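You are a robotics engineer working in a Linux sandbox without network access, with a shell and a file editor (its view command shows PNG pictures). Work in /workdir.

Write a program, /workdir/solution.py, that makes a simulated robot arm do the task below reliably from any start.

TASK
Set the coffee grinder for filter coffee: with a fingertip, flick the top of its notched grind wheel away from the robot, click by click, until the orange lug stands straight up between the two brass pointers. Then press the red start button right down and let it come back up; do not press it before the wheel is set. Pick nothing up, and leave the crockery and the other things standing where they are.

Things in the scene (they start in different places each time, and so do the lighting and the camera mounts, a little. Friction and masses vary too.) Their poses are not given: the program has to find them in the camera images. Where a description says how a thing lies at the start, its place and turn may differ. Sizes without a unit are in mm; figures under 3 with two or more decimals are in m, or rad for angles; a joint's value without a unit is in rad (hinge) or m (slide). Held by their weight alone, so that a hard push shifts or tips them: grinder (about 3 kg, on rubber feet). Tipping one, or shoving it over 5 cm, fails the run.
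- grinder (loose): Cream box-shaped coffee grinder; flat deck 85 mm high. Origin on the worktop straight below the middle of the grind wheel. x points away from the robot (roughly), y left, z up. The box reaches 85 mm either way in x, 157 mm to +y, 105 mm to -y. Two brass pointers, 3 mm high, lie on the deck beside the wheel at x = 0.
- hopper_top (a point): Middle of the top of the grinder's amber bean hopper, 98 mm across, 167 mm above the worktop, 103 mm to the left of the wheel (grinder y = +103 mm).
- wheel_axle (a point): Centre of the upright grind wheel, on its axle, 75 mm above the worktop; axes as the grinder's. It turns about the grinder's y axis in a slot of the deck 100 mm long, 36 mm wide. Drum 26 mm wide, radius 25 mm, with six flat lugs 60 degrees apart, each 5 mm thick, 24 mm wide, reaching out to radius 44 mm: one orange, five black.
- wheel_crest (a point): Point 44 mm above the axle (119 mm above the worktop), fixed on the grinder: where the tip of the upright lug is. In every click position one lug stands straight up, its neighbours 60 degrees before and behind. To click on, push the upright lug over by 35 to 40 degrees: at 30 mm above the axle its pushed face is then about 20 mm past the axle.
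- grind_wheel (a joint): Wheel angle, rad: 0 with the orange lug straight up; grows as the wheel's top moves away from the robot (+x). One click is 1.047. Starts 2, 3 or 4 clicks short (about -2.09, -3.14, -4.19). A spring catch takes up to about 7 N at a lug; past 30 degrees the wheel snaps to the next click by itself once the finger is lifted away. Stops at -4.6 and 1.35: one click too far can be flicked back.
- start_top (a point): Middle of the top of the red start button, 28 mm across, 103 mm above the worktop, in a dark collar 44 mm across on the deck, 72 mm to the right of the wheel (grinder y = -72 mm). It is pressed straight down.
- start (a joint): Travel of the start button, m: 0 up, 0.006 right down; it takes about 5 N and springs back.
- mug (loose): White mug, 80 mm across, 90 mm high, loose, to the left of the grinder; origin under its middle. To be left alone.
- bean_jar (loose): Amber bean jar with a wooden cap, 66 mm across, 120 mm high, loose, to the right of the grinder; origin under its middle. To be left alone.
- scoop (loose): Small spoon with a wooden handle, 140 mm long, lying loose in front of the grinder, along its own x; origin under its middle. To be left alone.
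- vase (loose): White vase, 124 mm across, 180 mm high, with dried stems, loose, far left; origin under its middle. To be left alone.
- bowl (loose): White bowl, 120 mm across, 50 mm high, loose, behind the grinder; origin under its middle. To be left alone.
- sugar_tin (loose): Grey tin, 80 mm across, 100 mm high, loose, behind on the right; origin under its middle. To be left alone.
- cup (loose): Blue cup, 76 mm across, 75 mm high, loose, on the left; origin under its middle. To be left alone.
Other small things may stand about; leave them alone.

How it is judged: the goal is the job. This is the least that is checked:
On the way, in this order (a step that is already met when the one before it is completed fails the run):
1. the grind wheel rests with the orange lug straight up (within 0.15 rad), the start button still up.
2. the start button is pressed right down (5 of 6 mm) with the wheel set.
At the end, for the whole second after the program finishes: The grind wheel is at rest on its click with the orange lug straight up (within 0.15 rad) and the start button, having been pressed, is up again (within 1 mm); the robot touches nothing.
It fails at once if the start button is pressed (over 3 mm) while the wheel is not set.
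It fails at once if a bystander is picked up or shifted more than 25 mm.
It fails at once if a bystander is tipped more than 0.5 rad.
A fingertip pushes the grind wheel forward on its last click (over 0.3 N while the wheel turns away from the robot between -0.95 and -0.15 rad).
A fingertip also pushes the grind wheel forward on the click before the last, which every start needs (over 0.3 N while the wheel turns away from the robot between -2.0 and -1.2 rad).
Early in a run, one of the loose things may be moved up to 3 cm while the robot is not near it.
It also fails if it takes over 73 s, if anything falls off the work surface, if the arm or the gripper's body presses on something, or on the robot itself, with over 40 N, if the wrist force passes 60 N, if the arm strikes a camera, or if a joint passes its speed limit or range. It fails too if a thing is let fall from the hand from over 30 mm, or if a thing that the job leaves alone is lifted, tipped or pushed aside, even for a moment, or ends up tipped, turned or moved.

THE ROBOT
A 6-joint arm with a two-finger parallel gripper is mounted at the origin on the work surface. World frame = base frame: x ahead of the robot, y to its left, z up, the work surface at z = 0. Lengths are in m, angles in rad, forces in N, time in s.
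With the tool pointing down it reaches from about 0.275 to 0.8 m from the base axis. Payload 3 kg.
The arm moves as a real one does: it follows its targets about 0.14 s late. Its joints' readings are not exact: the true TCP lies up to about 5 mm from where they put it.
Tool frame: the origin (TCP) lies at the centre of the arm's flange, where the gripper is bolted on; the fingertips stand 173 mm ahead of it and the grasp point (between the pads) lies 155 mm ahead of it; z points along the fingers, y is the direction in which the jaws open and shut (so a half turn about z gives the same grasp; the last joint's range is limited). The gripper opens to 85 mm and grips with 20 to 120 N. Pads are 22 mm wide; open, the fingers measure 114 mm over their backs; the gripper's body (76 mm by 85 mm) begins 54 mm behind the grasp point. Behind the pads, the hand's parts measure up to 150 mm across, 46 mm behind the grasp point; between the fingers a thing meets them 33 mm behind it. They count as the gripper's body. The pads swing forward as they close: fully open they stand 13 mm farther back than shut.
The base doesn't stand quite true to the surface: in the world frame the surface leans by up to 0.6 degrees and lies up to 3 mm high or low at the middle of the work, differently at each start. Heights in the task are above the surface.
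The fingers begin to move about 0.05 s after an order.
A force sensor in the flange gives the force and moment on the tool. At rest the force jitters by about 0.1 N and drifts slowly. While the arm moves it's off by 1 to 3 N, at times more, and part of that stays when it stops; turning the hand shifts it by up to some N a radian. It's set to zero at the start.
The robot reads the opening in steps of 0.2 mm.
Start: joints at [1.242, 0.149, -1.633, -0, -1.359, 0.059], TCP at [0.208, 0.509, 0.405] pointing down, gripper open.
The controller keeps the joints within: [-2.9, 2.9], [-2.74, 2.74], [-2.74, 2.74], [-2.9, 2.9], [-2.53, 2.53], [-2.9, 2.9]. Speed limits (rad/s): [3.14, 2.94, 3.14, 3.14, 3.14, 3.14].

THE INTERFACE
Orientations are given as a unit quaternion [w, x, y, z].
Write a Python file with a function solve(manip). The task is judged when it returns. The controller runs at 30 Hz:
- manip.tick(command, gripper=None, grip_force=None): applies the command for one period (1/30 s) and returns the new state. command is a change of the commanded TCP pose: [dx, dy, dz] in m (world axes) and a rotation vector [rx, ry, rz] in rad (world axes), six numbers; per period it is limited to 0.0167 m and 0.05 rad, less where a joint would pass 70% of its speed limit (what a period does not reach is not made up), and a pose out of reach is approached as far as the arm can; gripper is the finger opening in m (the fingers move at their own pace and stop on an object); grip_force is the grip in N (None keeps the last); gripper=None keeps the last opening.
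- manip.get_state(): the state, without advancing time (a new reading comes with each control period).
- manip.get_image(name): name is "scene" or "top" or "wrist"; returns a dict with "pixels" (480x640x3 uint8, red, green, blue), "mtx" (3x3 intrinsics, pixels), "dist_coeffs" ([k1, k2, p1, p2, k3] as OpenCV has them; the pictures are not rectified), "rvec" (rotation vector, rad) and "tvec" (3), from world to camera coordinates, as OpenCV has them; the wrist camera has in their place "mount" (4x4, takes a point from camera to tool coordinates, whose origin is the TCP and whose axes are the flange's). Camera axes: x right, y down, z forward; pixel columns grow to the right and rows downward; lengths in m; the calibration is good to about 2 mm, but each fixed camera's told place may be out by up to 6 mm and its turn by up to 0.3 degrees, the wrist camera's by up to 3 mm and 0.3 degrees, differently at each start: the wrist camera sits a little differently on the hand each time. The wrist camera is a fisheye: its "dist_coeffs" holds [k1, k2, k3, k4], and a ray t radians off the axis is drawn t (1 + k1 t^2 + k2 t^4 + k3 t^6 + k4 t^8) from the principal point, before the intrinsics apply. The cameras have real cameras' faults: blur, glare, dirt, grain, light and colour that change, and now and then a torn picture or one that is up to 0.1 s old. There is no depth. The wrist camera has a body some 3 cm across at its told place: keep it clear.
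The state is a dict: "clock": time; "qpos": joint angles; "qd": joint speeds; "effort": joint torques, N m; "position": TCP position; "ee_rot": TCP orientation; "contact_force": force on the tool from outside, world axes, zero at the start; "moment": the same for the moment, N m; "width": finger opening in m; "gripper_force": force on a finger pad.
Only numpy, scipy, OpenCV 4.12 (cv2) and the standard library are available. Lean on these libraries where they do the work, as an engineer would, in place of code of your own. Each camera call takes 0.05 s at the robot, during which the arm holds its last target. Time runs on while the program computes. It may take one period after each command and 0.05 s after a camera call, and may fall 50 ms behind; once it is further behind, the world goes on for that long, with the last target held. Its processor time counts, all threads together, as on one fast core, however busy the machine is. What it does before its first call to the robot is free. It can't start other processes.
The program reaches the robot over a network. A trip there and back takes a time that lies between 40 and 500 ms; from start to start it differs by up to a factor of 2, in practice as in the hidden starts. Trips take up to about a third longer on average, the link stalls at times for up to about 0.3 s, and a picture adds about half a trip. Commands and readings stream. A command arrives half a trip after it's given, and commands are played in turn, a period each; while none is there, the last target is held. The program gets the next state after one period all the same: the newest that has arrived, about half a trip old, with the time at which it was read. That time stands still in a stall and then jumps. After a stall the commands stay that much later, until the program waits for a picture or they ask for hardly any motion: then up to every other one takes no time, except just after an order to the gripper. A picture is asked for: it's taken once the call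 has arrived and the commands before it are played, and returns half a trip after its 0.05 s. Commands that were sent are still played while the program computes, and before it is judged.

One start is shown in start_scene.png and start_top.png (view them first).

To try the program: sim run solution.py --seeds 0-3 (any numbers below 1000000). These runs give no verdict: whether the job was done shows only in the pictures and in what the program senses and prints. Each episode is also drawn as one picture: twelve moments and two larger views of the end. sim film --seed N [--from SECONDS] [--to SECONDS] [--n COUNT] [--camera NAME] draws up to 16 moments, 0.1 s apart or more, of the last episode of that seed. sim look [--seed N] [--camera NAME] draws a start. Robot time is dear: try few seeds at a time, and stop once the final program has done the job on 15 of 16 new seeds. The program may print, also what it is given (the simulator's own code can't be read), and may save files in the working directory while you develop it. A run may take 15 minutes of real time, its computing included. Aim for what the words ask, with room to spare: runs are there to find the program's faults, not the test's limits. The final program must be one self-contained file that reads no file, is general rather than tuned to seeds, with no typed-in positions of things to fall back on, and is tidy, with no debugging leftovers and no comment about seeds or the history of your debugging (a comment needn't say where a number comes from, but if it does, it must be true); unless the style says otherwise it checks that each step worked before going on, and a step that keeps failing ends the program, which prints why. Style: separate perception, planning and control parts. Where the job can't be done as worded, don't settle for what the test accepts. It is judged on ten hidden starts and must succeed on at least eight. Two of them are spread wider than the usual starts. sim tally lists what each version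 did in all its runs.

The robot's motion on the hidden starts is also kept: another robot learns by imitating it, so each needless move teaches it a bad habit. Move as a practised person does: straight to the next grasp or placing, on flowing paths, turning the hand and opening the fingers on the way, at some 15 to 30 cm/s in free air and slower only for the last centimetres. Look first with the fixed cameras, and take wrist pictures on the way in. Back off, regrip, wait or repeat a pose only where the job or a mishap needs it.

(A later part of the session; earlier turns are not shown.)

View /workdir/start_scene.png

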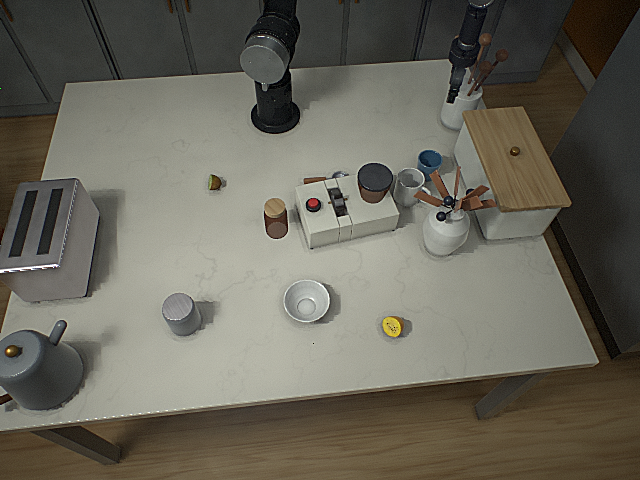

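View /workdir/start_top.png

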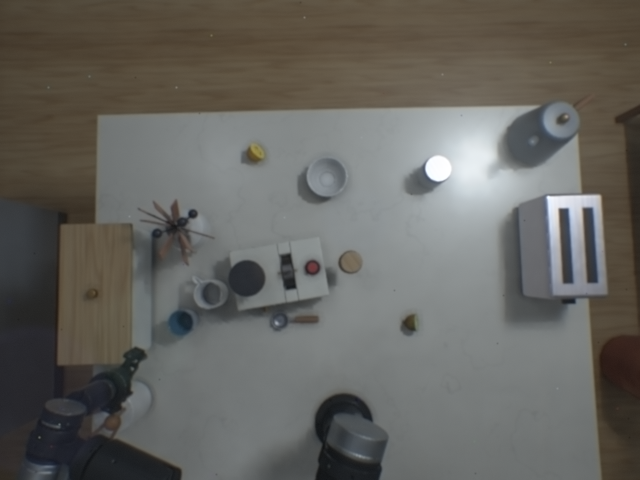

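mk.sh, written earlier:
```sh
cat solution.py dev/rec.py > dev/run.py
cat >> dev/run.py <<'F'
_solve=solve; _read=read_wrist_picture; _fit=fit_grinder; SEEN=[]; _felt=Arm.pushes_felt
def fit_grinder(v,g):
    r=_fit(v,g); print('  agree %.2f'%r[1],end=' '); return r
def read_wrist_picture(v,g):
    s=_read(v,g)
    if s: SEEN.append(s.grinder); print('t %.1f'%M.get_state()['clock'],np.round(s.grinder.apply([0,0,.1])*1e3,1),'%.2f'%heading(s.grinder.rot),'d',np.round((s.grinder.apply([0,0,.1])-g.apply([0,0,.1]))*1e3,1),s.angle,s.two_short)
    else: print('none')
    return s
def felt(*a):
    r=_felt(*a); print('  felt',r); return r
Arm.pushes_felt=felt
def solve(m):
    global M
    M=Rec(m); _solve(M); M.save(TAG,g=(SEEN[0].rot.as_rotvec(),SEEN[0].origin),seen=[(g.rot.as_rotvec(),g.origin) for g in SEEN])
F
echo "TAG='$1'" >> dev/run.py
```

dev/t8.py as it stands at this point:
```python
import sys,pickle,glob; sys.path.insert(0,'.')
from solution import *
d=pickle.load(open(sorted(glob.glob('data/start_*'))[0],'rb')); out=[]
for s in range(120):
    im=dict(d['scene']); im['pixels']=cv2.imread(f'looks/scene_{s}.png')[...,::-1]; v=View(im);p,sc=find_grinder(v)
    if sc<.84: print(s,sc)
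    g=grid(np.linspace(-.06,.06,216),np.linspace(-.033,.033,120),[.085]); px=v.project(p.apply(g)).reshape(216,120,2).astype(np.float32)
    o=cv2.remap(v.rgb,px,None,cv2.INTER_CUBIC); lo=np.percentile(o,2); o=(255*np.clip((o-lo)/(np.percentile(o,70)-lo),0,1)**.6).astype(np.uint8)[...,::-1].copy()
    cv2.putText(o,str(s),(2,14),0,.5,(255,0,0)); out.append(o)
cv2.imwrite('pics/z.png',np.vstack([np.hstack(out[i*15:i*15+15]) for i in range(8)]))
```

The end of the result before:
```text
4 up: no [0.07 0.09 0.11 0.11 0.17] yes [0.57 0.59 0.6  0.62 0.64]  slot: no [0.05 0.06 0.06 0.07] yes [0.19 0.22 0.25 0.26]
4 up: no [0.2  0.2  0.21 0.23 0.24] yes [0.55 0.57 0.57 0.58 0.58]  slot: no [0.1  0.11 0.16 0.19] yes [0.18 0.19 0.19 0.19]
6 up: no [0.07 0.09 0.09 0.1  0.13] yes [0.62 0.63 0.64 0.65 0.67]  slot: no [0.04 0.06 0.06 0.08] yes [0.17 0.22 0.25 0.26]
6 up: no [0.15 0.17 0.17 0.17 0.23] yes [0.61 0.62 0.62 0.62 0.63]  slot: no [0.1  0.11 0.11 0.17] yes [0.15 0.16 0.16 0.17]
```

```bash
cd /workdir; cp dev/alt.py solution.py; sed -i 's/scores.max() < 0.3/scores.max() < 0.4/' solution.py; python dev/t5.py 'data/e[23]_*' 'data/a_*' 'data/c*' | tail -5
sh dev/mk.sh d2; cat >> dev/run.py <<'E'
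_fr=flick_route
def flick_route(s,c,z): print('  flick',c,z); return _fr(s,c,z+.0075)
E
sim run dev/run.py --seeds 8 | grep -v drawn; cat solution.py
```

```text
data/a_004.pkl 0 [-0.  -0.1  0.1] None None True False
302 0 1 [0.1 0.1 0.3]
[62.3 62.7 64.6 65.9 66.4 66.8]
seed 8: ran (33.48 s, 0.06 s of it while the program computed)
  peaks (forces smoothed over 0.04 s; joint_speed as a share of its limit): {'wrist_N': 40.53, 'joint_speed': 0.29}
  printed:
      agree 0.99 t 3.1 [559.9 222.9 101.5] 0.07 d [ 1.5 -4.1  1.5] None False 
      flick 2 0.1075
      agree 0.92 t 7.0 [555.4 226.6 100.4] 0.06 d [-4.5  3.7 -1. ] None False 
      felt 2
      flick 2 0.1075
      agree 0.89 t 10.7 [558.8 222.8 103.1] 0.07 d [ 3.4 -3.8  2.1] None False 
      felt 2
      flick 2 0.105
      agree 0.92 t 15.2 [560.4 224.4 101.6] 0.07 d [ 1.6  1.6 -0.4] None False 
      flick 2 0.107
      agree 0.86 t 19.3 [560.7 224.5 102.1] 0.07 d [0.2 0.1 0.3] None False 
      felt 2
      flick 2 0.1045
      agree 0.92 t 23.9 [564.4 228.9 101.7] 0.08 d [ 3.8  4.4 -0.2] -0.861300762932662 True 
      flick 1 0.1065
      agree 0.95 t 26.8 [564.4 229.4 100.6] 0.08 d [ 0.   0.5 -1.3] -0.6679774956284952 True HANG
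      felt 1
      flick 1 0.104
      agree 0.88 t 29.1 [564.8 230.1 102. ] 0.08 d [0.3 0.6 0.8] 0.0045737563249901156 False 
      agree 0.90 t 32.0 [564.2 229.9 103.2] 0.08 d [-0.5 -0.2  1.6] 0.008507254621579585 False 
    Done: the orange lug is upright and the start button was pressed to its stop.
    saved data/d2_000.pkl
1 run
"""Set a coffee grinder's grind wheel to its orange lug, then press its start button.

The file has four parts: perception (pictures to poses), planning (poses to
fingertip paths), control (paths to commands) and the task that ties them together.
"""
from dataclasses import dataclass

import cv2
import numpy as np
from scipy.interpolate import BSpline
from scipy.ndimage import gaussian_filter1d, label, map_coordinates, maximum_filter
from scipy.optimize import least_squares, minimize
from scipy.spatial.transform import Rotation

cv2.setNumThreads(1)

# The grinder, in its own frame (m, rad).
DECK_Z = 0.085
AXLE_Z = 0.075
DRUM_RADIUS = 0.025
LUG_REACH, LUG_HALF_THICKNESS = 0.044, 0.0025
CLICK = np.pi / 3
BUTTON = np.array([0.0, -0.072, 0.107])  # its top as touch and pictures find it, 4 mm above nominal
BUTTON_TRAVEL = 0.006
HOPPER = np.array([0.0, 0.103, 0.167])

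# The robot.
PERIOD = 1 / 30
TIP = np.array([0.0, 0.0, 0.173])  # end of the shut fingers, tool frame


class StepFailed(Exception):
    """A step of the job could not be done; the message says why."""


@dataclass
class Pose:
    """A rigid frame: `rot` and `origin` take its points to the parent frame."""
    rot: Rotation
    origin: np.ndarray

    def apply(self, points):
        return self.rot.apply(points) + self.origin

    def inverse(self):
        return Pose(self.rot.inv(), -self.rot.inv().apply(self.origin))

    def __mul__(self, other):
        return Pose(self.rot * other.rot, self.apply(other.origin))


def level_pose(x, y, yaw, z=0.0):
    return Pose(Rotation.from_rotvec([0, 0, yaw]), np.array([x, y, z]))


def tool_pose(state):
    w, x, y, z = state["ee_rot"]
    return Pose(Rotation.from_quat([x, y, z, w]), np.array(state["position"]))


# ---------------------------------------------------------------- perception

class View:
    """One picture and the camera that took it; `tool` is given for the wrist camera."""

    def __init__(self, image, tool=None):
        self.rgb = image["pixels"].astype(np.float32)
        self.mtx = np.asarray(image["mtx"], float)
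        self.dist = np.asarray(image["dist_coeffs"], float)
        self.fisheye = "mount" in image
        if self.fisheye:
            mount = np.asarray(image["mount"], float)
            self.camera = tool * Pose(Rotation.from_matrix(mount[:3, :3]), mount[:3, 3])
        else:
            self.camera = Pose(Rotation.from_rotvec(np.ravel(image["rvec"])), np.ravel(image["tvec"])).inverse()
        self.to_camera = self.camera.inverse()
        red, green, blue = cv2.split(cv2.GaussianBlur(self.rgb, (0, 0), 0.7))
        self.grey = (red + green + blue) / 3
        self.redness = (red - (green + blue) / 2) / (red + 20)

    def project(self, points):
        """Pixels (column, row) of world points, for an array of any shape."""
        local = self.to_camera.apply(np.reshape(points, (-1, 3)))[:, None]
        project = cv2.fisheye.projectPoints if self.fisheye else cv2.projectPoints
        pixels = project(local, np.zeros(3), np.zeros(3), self.mtx, self.dist)[0]
        return pixels.reshape(np.shape(points)[:-1] + (2,))

    def point_at_height(self, pixel, z):
        """Where a fixed camera's ray through `pixel` reaches height z."""
        x, y = cv2.undistortPoints(np.array([[pixel]], float), self.mtx, self.dist).ravel()
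        ray = self.camera.rot.apply([x, y, 1.0])
        return self.camera.origin + ray * (z - self.camera.origin[2]) / ray[2]


def sample(channel, pixels):
    return map_coordinates(channel, [pixels[..., 1], pixels[..., 0]], order=1, mode="nearest")


def ring(centre, radius, count):
    angles = np.linspace(0, 2 * np.pi, count, endpoint=False)
    return centre + radius * np.column_stack([np.cos(angles), np.sin(angles), np.zeros(count)])


def grid(xs, ys, zs):
    return np.stack(np.meshgrid(xs, ys, zs, indexing="ij"), -1).reshape(-1, 3)


def grinder_pattern():
    """Points on the grinder's top with their expected brightness and redness."""
    collar = BUTTON - [0, 0, 0.012]
    along = np.linspace(-0.044, 0.044, 9)
    parts = [
        (grid(along, [-0.012, 0, 0.012], [DECK_Z]), 0.0, 0),
        (grid(along, [-0.028, 0.028], [DECK_Z]), 1.0, 0),
        (grid([-0.072, -0.058, 0.058, 0.072], [-0.010, 0, 0.010], [DECK_Z]), 1.0, 0),
        (grid([-0.070, -0.040, 0.040, 0.070], [-0.090, -0.070, -0.050], [DECK_Z]), 1.0, 0),
        (np.vstack([ring(BUTTON, 0.004, 4), ring(BUTTON, 0.010, 8)]), 0.4, 1),
        (ring(collar, 0.019, 10), 0.1, 0),
        (np.vstack([ring(HOPPER, 0.020, 4), ring(HOPPER, 0.040, 10)]), 0.2, 0),
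    ]
    points = np.vstack([p for p, _, _ in parts])
    grey = np.concatenate([np.full(len(p), g) for p, g, _ in parts])
    red = np.concatenate([np.full(len(p), float(r)) for p, _, r in parts])
    return points, grey, red


PATTERN, PATTERN_GREY, PATTERN_RED = grinder_pattern()


def correlation(values, pattern, visible=True):
    """Normalised correlation of each row of `values` with `pattern`, over the visible points."""
    weights = np.broadcast_to(visible, values.shape)
    count = weights.sum(-1, keepdims=True) + 1e-9
    a, b = (weights * (v - (weights * v).sum(-1, keepdims=True) / count) for v in (values, pattern))
    return (a * b).sum(-1) / (np.linalg.norm(a, axis=-1) * np.linalg.norm(b, axis=-1) + 1e-9)


def pattern_score(view, poses):
    """How well each grinder pose explains the picture, from -1 to 1."""
    pixels = view.project(np.array([pose.apply(PATTERN) for pose in poses]))
    return (0.7 * correlation(sample(view.grey, pixels), PATTERN_GREY)
            + 0.3 * correlation(sample(view.redness, pixels), PATTERN_RED))


def red_spots(view, count=6):
    """World positions of the small red spots in a fixed picture that could be the button."""
    spots = cv2.GaussianBlur(view.redness, (0, 0), 2.0) - cv2.GaussianBlur(view.redness, (0, 0), 6.0)
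    rows, columns = np.nonzero((spots == maximum_filter(spots, 11)) & (spots > 0.02))
    found = []
    for i in np.argsort(-spots[rows, columns]):
        point = view.point_at_height((columns[i], rows[i]), BUTTON[2])
        if point[0] > 0 and 0.25 < np.hypot(*point[:2]) < 0.85:
            found.append(point)
        if len(found) == count:
            break
    return found


def polish_pose(view, pose, step=0.004):
    """The level pose near `pose` that matches the picture best, and its score."""
    start = np.array([*pose.origin[:2], pose.rot.as_rotvec()[2]])
    simplex = start + np.vstack([np.zeros(3), np.diag([step, step, 0.06])])
    fit = minimize(lambda p: -pattern_score(view, [level_pose(*p)])[0], start, method="Nelder-Mead",
                   options=dict(initial_simplex=simplex, maxfev=50))
    return level_pose(*fit.x), -fit.fun


def find_grinder(view):
    """The grinder's rough pose in a fixed picture, and its score."""
    turns = Rotation.from_rotvec(np.outer(np.arange(-1.4, 1.41, 0.1), [0, 0, 1]))
    poses = [Pose(turn, spot - turn.apply(BUTTON)) for spot in red_spots(view) for turn in turns]
    if not poses:
        return None, -1.0
    return polish_pose(view, poses[np.argmax(pattern_score(view, poses))])


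def clear_of_hand(pixels):
    """True for wrist pixels inside the picture and above the outline of the shut hand."""
    column, row = pixels[..., 0], pixels[..., 1]
    side = np.abs(column - 320) - 48
    outline = np.where(side < 0, 274, 304 + 0.38 * side)
    return (row > 6) & (row < outline) & (column > 6) & (column < 633)


def search_grinder(view, guess):
    """The grinder's pose in a wrist picture to a few mm, up to 5 cm from `guess`."""
    pose = guess
    for span, count, yaws in ((0.056, 15, [0.0]), (0.009, 7, [-0.08, -0.04, 0.0, 0.04, 0.08])):
        steps = np.linspace(-span, span, count)
        offsets = grid(steps, steps, yaws)
        x, y, yaw = offsets.T[:, :, None]
        px, py, pz = PATTERN.T
        points = np.stack([x + px * np.cos(yaw) - py * np.sin(yaw),
                           y + px * np.sin(yaw) + py * np.cos(yaw), pz + 0 * x], -1)
        pixels = view.project(pose.apply(points.reshape(-1, 3))).reshape(len(offsets), -1, 2)
        scores = correlation(np.log(sample(view.grey, pixels) + 10), PATTERN_GREY, clear_of_hand(pixels))
        pose = pose * level_pose(*offsets[np.argmax(scores)])
    return pose


STEP, LINE, RED = range(3)  # kinds of outline: dark to light, a thin dark line, the end of something red


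def grinder_outlines(eye):
    """Points on the outlines seen from `eye` that shadows leave alone, their outward directions and kinds.

    The sizes are those of the outlines as pictures show them, bevels included.
    """
    def rim(centre, z, radius, count, side, kind):
        """The part of a circle that faces the eye (side 1) or faces away from it (side -1)."""
        points, radial = ring(np.r_[centre[:2], z], radius, count), ring(np.zeros(3), 1.0, count)
        keep = side * np.sum((eye - points) * radial, axis=1) > 0
        return points[keep], radial[keep], kind

    across, along = np.linspace(-0.013, 0.013, 12), np.linspace(0.056, 0.080, 6)
    parts = [(grid([side * 0.0511], across, [DECK_Z]), [side, 0, 0], STEP) for side in (-1, 1)]
    parts += [(grid(np.r_[-along, along], [side * 0.0175], [DECK_Z]), [0, side, 0], LINE) for side in (-1, 1)]
    parts += [rim(HOPPER, 0.1652, 0.0485, 48, -1, STEP),
              rim(BUTTON, BUTTON[2], 0.014, 24, -1, RED), rim(BUTTON, 0.097, 0.014, 24, 1, RED)]
    return (np.vstack([points for points, _, _ in parts]),
            np.vstack([np.broadcast_to(outward, points.shape) for points, outward, _ in parts]),
            np.concatenate([np.full(len(points), kind) for points, _, kind in parts]))


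def match_outlines(view, pose, reach):
    """Look `reach` pixels across each outline.

    Returns the model points seen, their pixels and normals, and how many were in view.
    """
    points, outward, kinds = grinder_outlines(pose.inverse().apply(view.camera.origin))
    pixels = view.project(pose.apply(points))
    along = view.project(pose.apply(points + 0.001 * np.cross([0, 0, 1], outward))) - pixels
    along /= np.linalg.norm(along, axis=1, keepdims=True)
    normals = along[:, ::-1] * [-1, 1]
    offsets = np.arange(-reach - 2, reach + 2.01, 0.25)
    lines = pixels[:, None] + offsets[:, None] * normals[:, None]
    grey, red = (np.mean([sample(channel, lines + shift * along[:, None]) for shift in (-1, 0, 1)], axis=0)
                 for channel in (view.grey, view.redness))
    grey = grey / (grey.mean(1, keepdims=True) + 10)
    slope, red_slope = (gaussian_filter1d(profile, 3, axis=1, order=1, mode="nearest") for profile in (grey, red))
    curvature = gaussian_filter1d(slope, 3, axis=1, order=1, mode="nearest")
    response = np.choose(kinds[:, None], [slope, 15 * curvature, -red_slope])
    peak = response.argmax(1)
    in_view = clear_of_hand(pixels)
    seen = in_view & (np.abs(offsets[peak]) <= reach) & (response.max(1) > 0.008)
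    return points[seen], lines[np.arange(len(peak)), peak][seen], normals[seen], in_view.sum()


def fit_grinder(view, guess):
    """The grinder's full pose from its outlines in a wrist picture, and the share of them that agree."""
    def moved(p):
        return guess * Pose(Rotation.from_rotvec(p[3:]), p[:3])

    def misses(p):
        return np.sum((view.project(moved(p).apply(points)) - pixels) * normals, axis=1)

    def residuals(p):
        """Misses under a Cauchy loss, and a prior that the grinder stands about as level as guessed."""
        scaled = misses(p) / soft
        return np.r_[soft * np.sign(scaled) * np.sqrt(np.log1p(scaled ** 2)), p[3:5] / 0.004]

    p = np.zeros(6)
    for reach, soft in ((10, 3.0), (5, 1.0), (3, 0.7)):
        points, pixels, normals, in_view = match_outlines(view, moved(p), reach)
        if len(points) < 20:
            return guess, 0.0
        p = least_squares(residuals, p, x_scale=[0.001] * 3 + [0.01] * 3, max_nfev=8).x
    return moved(p), np.sum(np.abs(misses(p)) < 1.5) / in_view


def lug_points(angles, radii, across):
    """For each angle, a patch of points in the middle plane of a lug standing at that angle."""
    angle, radius, y = np.meshgrid(angles, radii, across, indexing="ij")
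    points = np.stack([radius * np.sin(angle), y, AXLE_Z + radius * np.cos(angle)], -1)
    return points.reshape(len(angles), -1, 3)


def shades(view, grinder, points):
    """Colours at grinder points, scaled so that the slot's depths are 0 and the deck is 1."""
    def colours(where):
        pixels = view.project(grinder.apply(where.reshape(-1, 3)))
        return np.stack([sample(view.rgb[..., c], pixels) for c in range(3)], -1).reshape(where.shape)

    deck = grid([-0.072, -0.060, 0.060, 0.072], [-0.008, 0, 0.008], [DECK_Z])
    slot = grid(np.linspace(-0.046, 0.046, 24), np.linspace(-0.012, 0.015, 8), [DECK_Z])
    white, black = np.median(colours(deck), axis=0), np.percentile(colours(slot), 10, axis=0)
    return (colours(points) - black) / np.maximum(white - black, 1)


def lug_orangeness(view, grinder, angles, radii, across):
    """How orange the picture is where a lug would be at each angle: about 0 for black, 0.7 for orange."""
    drum = lug_points([-0.6, -0.45, 0.45, 0.6], [DRUM_RADIUS], [0, 0.004, 0.008])
    on_lugs, on_drum = (shades(view, grinder, points) @ [1, 0, -1]
                        for points in (lug_points(angles, radii, across), drum))
    return on_lugs - np.median(on_drum)


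def orange_lug_angle(view, grinder):
    """The wheel's angle if the orange lug is above the deck, or None if it is not."""
    angles = np.linspace(-CLICK, CLICK, 105)
    scores = lug_orangeness(view, grinder, angles, [0.031, 0.034, 0.037, 0.040], [0.001, 0.005, 0.009]).mean(1)
< truncated lines 331-348 >
...                    1j * LUG_HALF_THICKNESS + radii, DRUM_RADIUS * np.exp(1j * (0.1 + t * (CLICK - 0.2)))])
    faces = np.concatenate([sector * np.exp(1j * CLICK * k) for k in range(-2, 3)])
    return faces.ravel(), np.repeat(np.arange(len(faces)), len(t))


SECTION, SECTION_FACES = wheel_section()


def shading_misfit(view, grinder, phases):
    """The least variance along the wheel's top that one shade per face leaves, over these turns of the wheel."""
    eye_x, _, eye_z = grinder.inverse().apply(view.camera.origin) - [0, 0, AXLE_Z]
    xs = np.linspace(-0.025, 0.025, 100) - 0.12 * eye_x
    strip = grid(xs, np.linspace(-0.005, 0.008, 8), [AXLE_Z + DRUM_RADIUS])
    profile = np.log(sample(view.grey, view.project(grinder.apply(strip))).reshape(len(xs), -1).mean(1) + 5)
    misfits = []
    for phase in phases:
        rays = SECTION * np.exp(1j * phase) - complex(eye_z, eye_x)
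        crossing = eye_x + rays.imag * (DRUM_RADIUS - eye_z) / rays.real
        column = np.round((crossing - xs[0]) / (xs[1] - xs[0])).astype(int)
        far_to_near = np.argsort(-np.abs(rays))
        far_to_near = far_to_near[(column[far_to_near] >= 0) & (column[far_to_near] < len(xs))]
        face = np.full(len(xs), -1)
        face[column[far_to_near]] = SECTION_FACES[far_to_near]
        basis = gaussian_filter1d((face[:, None] == np.unique(face)).astype(float), 1.5, axis=0, mode="nearest")
        misfits.append(np.var(profile - basis @ np.linalg.lstsq(basis, profile, rcond=None)[0]))
    return min(misfits) + 1e-5


def hanging_evidence(view, grinder):
    """Positive if the wheel hangs midway between two clicks, negative if a lug stands upright.

    Two cues are added: which of the two explains the shading of the wheel's faces,
    and which lug corner shows dark against the deck.
    """
    slack = np.array([-0.05, 0.0, 0.05])
    shading = np.log(shading_misfit(view, grinder, slack) / shading_misfit(view, grinder, slack + CLICK / 2))
    corners = lug_points([0.0, CLICK / 2], [0.040, 0.042], [-0.011, -0.010])
    upright, leaning = shades(view, grinder, corners).min(2).mean(1)
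    return shading + 3 * (upright - leaning)


@dataclass
class Sighting:
    """What one wrist picture tells about the grinder."""
    grinder: Pose
    angle: float | None  # of the orange lug, if it is above the deck
    two_short: bool      # the orange lug shows down in the slot
    hanging: bool        # the wheel rests on the catch's dead point, midway between two clicks


def read_wrist_picture(view, guess):
    """The sighting in a wrist picture, or None if the grinder's outlines do not match it."""
    fit = fit_grinder(view, guess)
    if fit[1] < 0.85:
        fit = max(fit, fit_grinder(view, search_grinder(view, guess)), key=lambda result: result[1])
    grinder, agreement = fit
    as_expected = np.linalg.norm(grinder.origin - guess.origin) < 0.008
    if agreement < (0.45 if as_expected else 0.6):
        return None
    angle = orange_lug_angle(view, grinder)
    orange_on_top = angle is not None and abs(angle) < 0.3
    hanging = not orange_on_top and hanging_evidence(view, grinder) > 0
    return Sighting(grinder, angle, orange_lug_in_slot(view, grinder), hanging)


# ------------------------------------------------------------------ planning
# A route is a list of (fingertip point in the world, speed on the way to it).

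LOOK_POINT = np.array([-0.085, -0.015, 0.175])  # slot, button and hopper are all in view
HOVER_Z = 0.137         # the fingertip clears the upright lug
PUSH_Z = 0.1075         # the fingertip clears the drum and still takes the lug past its snap
RUN_UP = 0.031          # start of a flick before the axle: the finger's shoulder clears the upright lug
FOLLOW_THROUGH = 0.022  # end of a flick past the axle
ABOVE_BUTTON = BUTTON + [0, 0, 0.021]
TRAVEL_SPEED, HOP_SPEED, DIP_SPEED, PUSH_SPEED, PRESS_SPEED = 0.28, 0.17, 0.13, 0.08, 0.025


def heading(rot):
    x, y, _ = rot.apply([1, 0, 0])
    return np.arctan2(y, x)


def hand_heading(grinder):
    """Jaws in line with the slot and the camera over the hopper, within the last joint's range."""
    bearing = np.arctan2(grinder.origin[1], grinder.origin[0])
    return min(heading(grinder.rot), bearing + 1.15) + np.pi / 2


def approach_route(start, grinder):
    """One arc to the look point, bowed up over the hopper and in towards the base, away from tall things."""
    end = grinder.apply(LOOK_POINT)
    bend = (start + end) / 2
    reach = np.hypot(*bend[:2])
    bend[:2] *= 1 - np.clip(reach - 0.40, 0, 0.3 * np.linalg.norm(end - start)) / reach
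    bend[2] = max(start[2], end[2]) + 0.02
    curve = BSpline([0, 0, 0, 1, 1, 1], np.array([start, bend, end]), 2)
    return [(point, TRAVEL_SPEED) for point in curve(np.linspace(0, 1, 13)[1:])]


def next_clicks(sighting):
    """How many flicks to make before looking again; negative is back.

    An orange lug below the deck is at least two flicks short, so two never overshoot.
    """
    if sighting.angle is None:
        return 2
    return -int(np.sign(sighting.angle)) if abs(sighting.angle) > 0.3 else 0


def flick_route(sighting, clicks, push_z):
    """One loop per flick: down behind the upright lug, through it, and up.

    A hanging wheel has no upright lug: there the first flick comes down between the two top lugs.
    """
    route = []
    for i in range(abs(clicks)):
        run_up = 0.0 if sighting.hanging and i == 0 else RUN_UP
        start, end = np.sign(clicks) * np.array([-run_up, FOLLOW_THROUGH])
        route += [([start, 0, HOVER_Z], HOP_SPEED), ([start, 0, push_z], DIP_SPEED),
                  ([end, 0, push_z], PUSH_SPEED), ([end, 0, HOVER_Z], DIP_SPEED)]
    return [(sighting.grinder.apply(point), speed) for point, speed in route]


def hop_route(grinder, point):
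    return [(grinder.apply(point), HOP_SPEED)]


def press_route(grinder):
    """Down onto the button, as far as its stop should be."""
    return [(grinder.apply(BUTTON + [0, 0, 0.006]), PUSH_SPEED),
            (grinder.apply(BUTTON - [0, 0, BUTTON_TRAVEL + 0.0005]), PRESS_SPEED)]


def trajectory(start, route, end_heading, blend):
    """Targets (x, y, z, heading), one per period, with corners and ends rounded over `blend` seconds."""
    points = np.vstack([start[:3]] + [point for point, _ in route])
    spans = np.linalg.norm(np.diff(points, axis=0), axis=1) / [speed for _, speed in route]
    times = np.r_[0, np.cumsum(spans)]
    turn = end_heading - start[3]
    turn_time = max(abs(turn) / 1.0, min(times[-1], abs(turn) / 0.3), PERIOD)
    window = np.hanning(round(blend / PERIOD) + 2)[1:-1]
    ticks = PERIOD * np.arange(2 - len(window), np.ceil(max(times[-1], turn_time) / PERIOD) + len(window))
    columns = [np.interp(ticks, times, column) for column in points.T]
    columns.append(np.interp(ticks, [0, turn_time], [start[3], end_heading]))
    return np.column_stack([np.convolve(column, window / window.sum(), "valid") for column in columns])


# ------------------------------------------------------------------- control

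class Arm:
    """Moves the shut, downward-pointing hand by its fingertip and keeps a log of what it felt."""

    def __init__(self, manip):
        self.manip = manip
        self.tips, self.forces = [], []
        self.record(manip.get_state())
        self.target = self.measured()

    def record(self, state):
        self.state = state
        self.tips.append(tool_pose(state).apply(TIP))
        self.forces.append(np.array(state["contact_force"]))

    def measured(self):
        turned = heading(tool_pose(self.state).rot)
        return np.r_[self.tips[-1], (turned + np.pi / 2) % (2 * np.pi) - np.pi / 2]

    def step(self, target):
        dx, dy, dz, turn = target - self.target
        self.target = np.array(target)
        self.record(self.manip.tick([dx, dy, dz, 0.0, 0.0, turn], gripper=0.0))

    def hold(self, seconds):
        for _ in range(round(seconds / PERIOD)):
            self.step(self.target)

    def follow(self, route, end_heading=None, blend=0.27, force_limit=np.inf):
        """Run along a route; False if it was broken off because the force changed by over the limit."""
        end_heading = self.target[3] if end_heading is None else end_heading
        free = self.forces[-1]
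        for target in trajectory(self.target, route, end_heading, blend):
            self.step(target)
            if np.linalg.norm(self.forces[-1] - free) > force_limit:
                return False
        return True

    def rise(self, height):
        self.follow([(self.target[:3] + [0, 0, height], HOP_SPEED)])

    def push_down(self, free, force, lowest):
        """Sink until the upward force exceeds `free` by `force`; False if that has not happened by `lowest`.

        The target never leads the newest reading by more than 3 mm, which bounds
        the force however late the readings arrive.
        """
        for _ in range(round(5.0 / PERIOD)):
            if self.forces[-1][2] - free[2] > force:
                return True
            if self.tips[-1][2] < lowest:
                break
            room = self.target[2] - (self.tips[-1][2] - 0.003)
            self.step(self.target - [0, 0, np.clip(room, 0, 0.012 * PERIOD), 0])
        return False

    def wrist_view(self):
        """A wrist picture taken with the arm at rest."""
        self.hold(0.17)
        image = self.manip.get_image("wrist")
        self.record(self.manip.get_state())
        at_rest = np.abs(self.state["qd"]).max() < 0.02
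        if at_rest and np.linalg.norm(self.tips[-1] - self.target[:3]) > 0.004:
            self.target = self.measured()  # the controller dropped part of a move
        return View(image, tool_pose(self.state))

    def pushes_felt(self, since, grinder, direction):
        """How many of the strokes logged from index `since` on met a lug's resistance."""
        tips = grinder.inverse().apply(np.array(self.tips[since:]))
        resistance = -direction * grinder.rot.inv().apply(np.array(self.forces[since:]))[:, 0]
        low = tips[:, 2] < (HOVER_Z + PUSH_Z) / 2
        strokes, count = label(low)
        free = np.median(resistance[~low])
        return sum(resistance[strokes == i + 1].max() - free > 2.0 for i in range(count))


# ---------------------------------------------------------------------- task

def locate_grinder(manip):
    """The grinder's rough pose from a fixed camera."""
    for camera in ("top", "scene") * 3:
        grinder, score = find_grinder(View(manip.get_image(camera)))
        if score > 0.76:
            return grinder
    raise StepFailed("the fixed cameras do not show the grinder")


def look(arm, guess):
    """Sight the grinder with the wrist camera; a spoilt picture is taken again."""
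    for _ in range(3):
        sighting = read_wrist_picture(arm.wrist_view(), guess)
        if sighting:
            return sighting
    return None


def approach(arm, grinder):
    """Travel to the look point and return the first close sighting."""
    for _ in range(3):
        if not arm.follow(approach_route(arm.target[:3], grinder), hand_heading(grinder), 0.6, force_limit=15):
            arm.rise(0.05)
            raise StepFailed("the hand met something on its way to the grinder")
        sighting = look(arm, grinder)
        if sighting:
            return sighting
        grinder = locate_grinder(arm.manip)
    raise StepFailed("the wrist camera does not show the grinder where the fixed cameras put it")


def wheel_is_set(sighting):
    return sighting.angle is not None and abs(sighting.angle) < 0.12


def flick(arm, grinder, route):
    """Run a flicking route; if the finger jams, lift it clear and return False."""
    if arm.follow(route, hand_heading(grinder), force_limit=20):
        return True
    arm.rise(max(0.0, grinder.apply([0, 0, HOVER_Z])[2] - arm.target[2]))
    arm.follow(hop_route(grinder, [0, BUTTON[1], HOVER_Z]))
    return False


def flicks_worked(before, after, felt, made):
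    """Whether a round of flicks turned the wheel, given the pushes felt in it and the flicks made in all."""
    if after.hanging:
        return False
    if after.angle is None:  # three flicks bring the orange lug above the deck from any start
        return felt >= abs(next_clicks(before)) - before.hanging and made < 3
    if before.angle is None or before.hanging or next_clicks(before) == 0:
        return True
    return abs(after.angle - before.angle) > CLICK / 2


def set_wheel(arm, sighting):
    """Flick until a picture shows the orange lug upright; returns that sighting."""
    push_z, made = PUSH_Z, 0
    for _ in range(8):
        before, grinder = sighting, sighting.grinder
        clicks = next_clicks(before)
        last_round = before.angle is not None or made > 0 or (before.two_short and not before.hanging)
        look_from = ABOVE_BUTTON if last_round else [-RUN_UP, 0, HOVER_Z]
        since = len(arm.tips)
        ran_freely = flick(arm, grinder, flick_route(before, clicks, push_z) + hop_route(grinder, look_from))
        made += abs(clicks)

        sighting = look(arm, grinder) or approach(arm, grinder)
        # The grinder's height does not change, so successive estimates of it are averaged.
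        sighting.grinder.origin[2] = (sighting.grinder.origin[2] + grinder.origin[2]) / 2
        if wheel_is_set(sighting):
            return sighting
        if not ran_freely:
            push_z += 0.002
        elif not flicks_worked(before, sighting, arm.pushes_felt(since, grinder, np.sign(clicks)), made):
            push_z = max(push_z - 0.0025, PUSH_Z - 0.005)
    raise StepFailed("the orange lug does not come to rest between the pointers")


def press_start(arm, grinder):
    """Press the button onto its stop and lift clear of it."""
    stop_z = grinder.apply(BUTTON)[2] - BUTTON_TRAVEL
    for _ in range(2):
        route = press_route(grinder)
        if np.linalg.norm(grinder.apply(BUTTON)[:2] - arm.target[:2]) > 0.006:
            route = hop_route(grinder, ABOVE_BUTTON) + route
        free = np.mean(arm.forces[-3:], axis=0)
        arm.follow(route, blend=0.2, force_limit=10)
        pressed = arm.push_down(free, 8.0, stop_z - 0.007) and arm.tips[-1][2] < stop_z + 0.005
        arm.rise(0.045)
        sighting = look(arm, grinder)
        if sighting and not wheel_is_set(sighting):
            raise StepFailed("the wheel has left its setting")
        if pressed:
            return
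        grinder = sighting.grinder if sighting else grinder
    raise StepFailed("the start button's stop was not felt where it should be")


def solve(manip):
    arm = Arm(manip)
    try:
        sighting = approach(arm, locate_grinder(manip))
        sighting = set_wheel(arm, sighting)
        press_start(arm, sighting.grinder)
        print("Done: the orange lug is upright and the start button was pressed to its stop.")
    except StepFailed as failure:
        print(f"Stopped: {failure}.")
```

```bash
cd /workdir; python - <<'E'
s=open('solution.py').read()
def rep(a,b):
    global s
    assert s.count(a)==1,a
    s=s.replace(a,b)
rep("yaw, z=0.0):","yaw):"); rep("np.array([x, y, z]))\n\n\ndef tool_pose","np.array([x, y, 0.0]))\n\n\ndef tool_pose")
rep('''        if not ran_freely:
            push_z += 0.002
        elif not flicks_worked(before, sighting, arm.pushes_felt(since, grinder, np.sign(clicks)), made):
''','''        # A finger that is too low jams on the drum; one that is too high slips over the lugs
        # or leaves the wheel hanging, and then jams on a leaning lug.
        felt = arm.pushes_felt(since, grinder, np.sign(clicks))
        if not ran_freely and push_z >= PUSH_Z:
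            push_z += 0.002
        elif not (ran_freely and flicks_worked(before, sighting, felt, made)):
''')
rep("BUTTON_TRAVEL + 0.0005]","BUTTON_TRAVEL]")
rep("free = np.mean(arm.forces[-3:], axis=0)","free = arm.forces[-1]")
rep("blend=0.2, force_limit=10)","blend=0.2, force_limit=12)")
rep("arm.push_down(free, 8.0, stop_z - 0.007) and arm.tips[-1][2] < stop_z + 0.005","arm.push_down(free, 9.0, stop_z - 0.008) and arm.tips[-1][2] < stop_z + 0.006")
rep("0.6, force_limit=15)","0.6, force_limit=20)")
open('solution.py','w').write(s)
E
sim run solution.py --seeds 1000-1007
```

```text
seed 1000: ran (15.77 s)
  peaks (forces smoothed over 0.04 s; joint_speed as a share of its limit): {'wrist_N': 16.07, 'joint_speed': 0.3}
  printed:
    Done: the orange lug is upright and the start button was pressed to its stop.
seed 1001: ran (17.15 s)
  peaks (forces smoothed over 0.04 s; joint_speed as a share of its limit): {'wrist_N': 25.48, 'joint_speed': 0.34}
  printed:
    Done: the orange lug is upright and the start button was pressed to its stop.
seed 1002: ran (14.01 s)
  peaks (forces smoothed over 0.04 s; joint_speed as a share of its limit): {'wrist_N': 25.71, 'joint_speed': 0.27}
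  printed:
    Done: the orange lug is upright and the start button was pressed to its stop.
seed 1003: ran (14.71 s)
  peaks (forces smoothed over 0.04 s; joint_speed as a share of its limit): {'wrist_N': 16.73, 'joint_speed': 0.27}
  printed:
    Done: the orange lug is upright and the start button was pressed to its stop.
seed 1004: ran (15.29 s)
  peaks (forces smoothed over 0.04 s; joint_speed as a share of its limit): {'wrist_N': 26.42, 'joint_speed': 0.26}
  printed:
    Done: the orange lug is upright and the start button was pressed to its stop.
seed 1005: ran (14.75 s)
  peaks (forces smoothed over 0.04 s; joint_speed as a share of its limit): {'wrist_N': 20.81, 'joint_speed': 0.22}
  printed:
    Done: the orange lug is upright and the start button was pressed to its stop.
seed 1006: ran (13.64 s)
  peaks (forces smoothed over 0.04 s; joint_speed as a share of its limit): {'wrist_N': 26.82, 'joint_speed': 0.25}
  printed:
    Done: the orange lug is upright and the start button was pressed to its stop.
seed 1007: ran (11.37 s)
  peaks (forces smoothed over 0.04 s; joint_speed as a share of its limit): {'wrist_N': 14.74, 'joint_speed': 0.25}
  printed:
    Done: the orange lug is upright and the start button was pressed to its stop.
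seed 1000 drawn, picture: /workdir/pics/film_43_1000.png
seed 1001 drawn, picture: /workdir/pics/film_43_1001.png
seed 1002 drawn, picture: /workdir/pics/film_43_1002.png
seed 1003 drawn, picture: /workdir/pics/film_43_1003.png
seed 1004 drawn, picture: /workdir/pics/film_43_1004.png
seed 1005 drawn, picture: /workdir/pics/film_43_1005.png
seed 1006 drawn, picture: /workdir/pics/film_43_1006.png
seed 1007 drawn, picture: /workdir/pics/film_43_1007.png
8 run
```

```bash
cd /workdir; sim run solution.py --seeds 1008-1015 | grep -v drawn; sim tally | tail -4; python - <<'E'
import cv2,numpy as np,glob
ims=[]
for s in range(1000,1016):
    o=cv2.imread(glob.glob(f'pics/film_*_{s}.png')[0])[675:,:600][90:300,190:410]; o=cv2.resize(o,None,fx=2,fy=2,interpolation=cv2.INTER_CUBIC); cv2.putText(o,str(s),(4,20),0,.7,(0,0,255),2); ims.append(o)
cv2.imwrite('pics/z.png',np.vstack([np.hstack(ims[i:i+4]) for i in range(0,16,4)]))
E
```

View /workdir/pics/z.png

```text
seed 1008: ran (13.51 s)
  peaks (forces smoothed over 0.04 s; joint_speed as a share of its limit): {'wrist_N': 22.35, 'joint_speed': 0.24}
  printed:
    Done: the orange lug is upright and the start button was pressed to its stop.
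seed 1009: ran (15.37 s)
  peaks (forces smoothed over 0.04 s; joint_speed as a share of its limit): {'wrist_N': 16.65, 'joint_speed': 0.31}
  printed:
    Done: the orange lug is upright and the start button was pressed to its stop.
seed 1010: ran (13.58 s)
  peaks (forces smoothed over 0.04 s; joint_speed as a share of its limit): {'wrist_N': 18.44, 'joint_speed': 0.36}
  printed:
    Done: the orange lug is upright and the start button was pressed to its stop.
seed 1011: ran (16.36 s)
  peaks (forces smoothed over 0.04 s; joint_speed as a share of its limit): {'wrist_N': 23.92, 'joint_speed': 0.23}
  printed:
    Done: the orange lug is upright and the start button was pressed to its stop.
seed 1012: ran (13.68 s)
  peaks (forces smoothed over 0.04 s; joint_speed as a share of its limit): {'wrist_N': 27.75, 'joint_speed': 0.32}
  printed:
    Done: the orange lug is upright and the start button was pressed to its stop.
seed 1013: ran (12.1 s)
  peaks (forces smoothed over 0.04 s; joint_speed as a share of its limit): {'wrist_N': 20.92, 'joint_speed': 0.31}
  printed:
    Done: the orange lug is upright and the start button was pressed to its stop.
seed 1014: ran (15.97 s)
  peaks (forces smoothed over 0.04 s; joint_speed as a share of its limit): {'wrist_N': 19.12, 'joint_speed': 0.39}
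  printed:
    Done: the orange lug is upright and the start button was pressed to its stop.
seed 1015: ran (16.02 s, 0.07 s of it while the program computed)
  peaks (forces smoothed over 0.04 s; joint_speed as a share of its limit): {'wrist_N': 22.04, 'joint_speed': 0.22}
  printed:
    Done: the orange lug is upright and the start button was pressed to its stop.
8 run
version 12, dev/e4.py: 2 runs, on seeds 2,47; peak wrist force 24 N, highest fall 0 mm, largest shift of a thing to be left alone 0 mm
version 13, dev/run.py: 4 runs, on seeds 30,59,102,104; peak wrist force 26 N, highest fall 0 mm, largest shift of a thing to be left alone 0 mm
version 14, dev/run.py: 1 runs, on seeds 8; peak wrist force 40 N, highest fall 0 mm, largest shift of a thing to be left alone 0 mm
version 15, solution.py as it stands: 16 runs, on seeds 1000-1015; peak wrist force 28 N, highest fall 0 mm, largest shift of a thing to be left alone 0 mm
```

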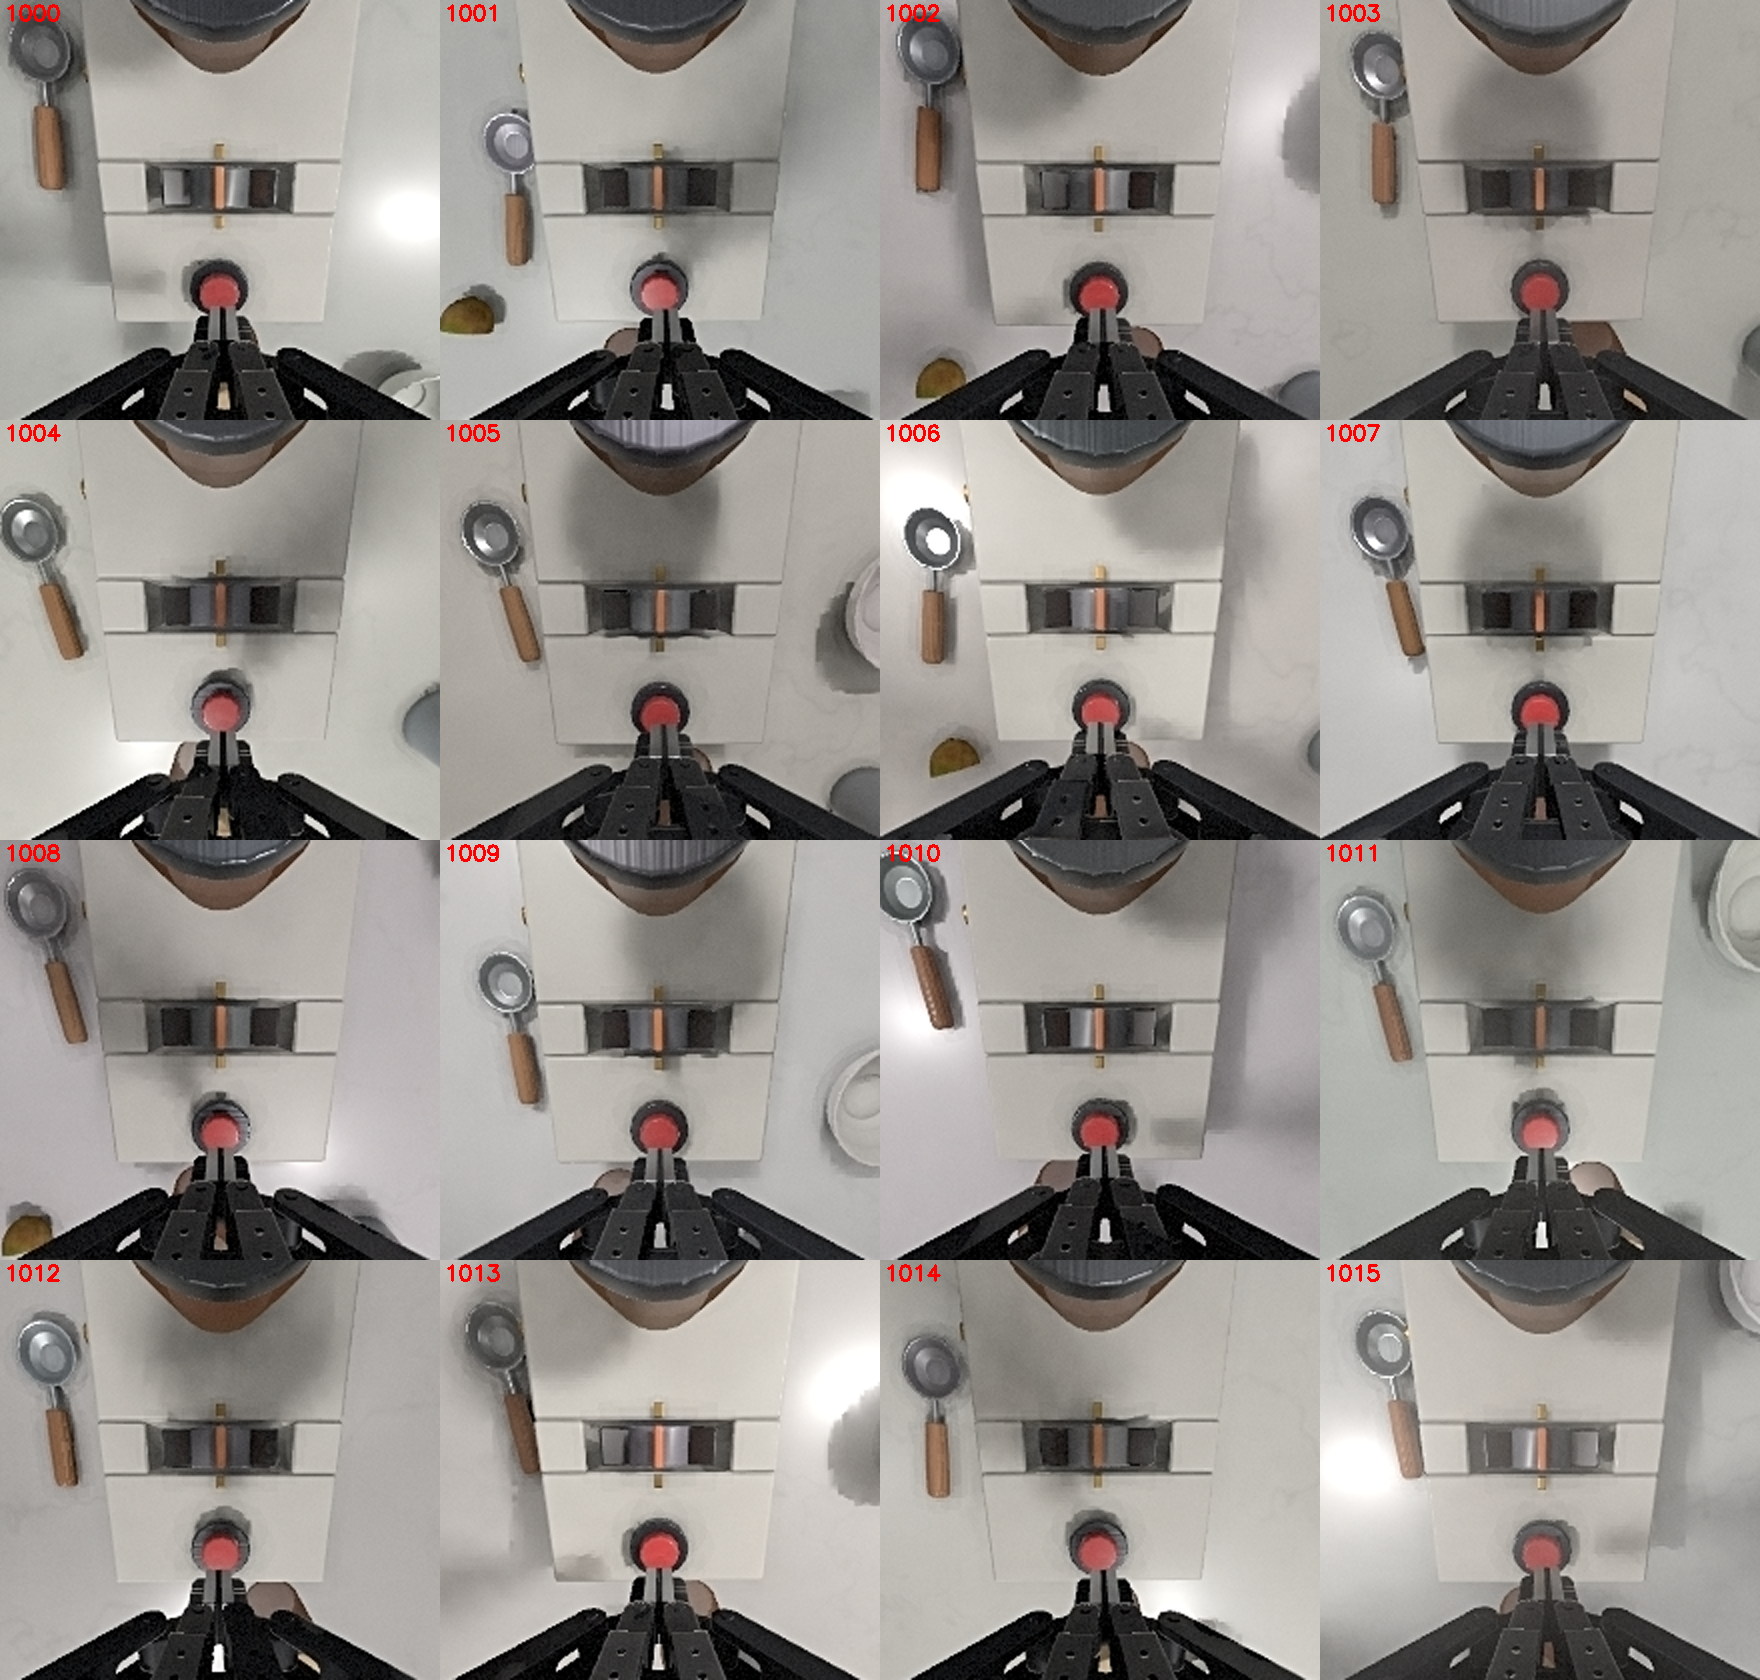

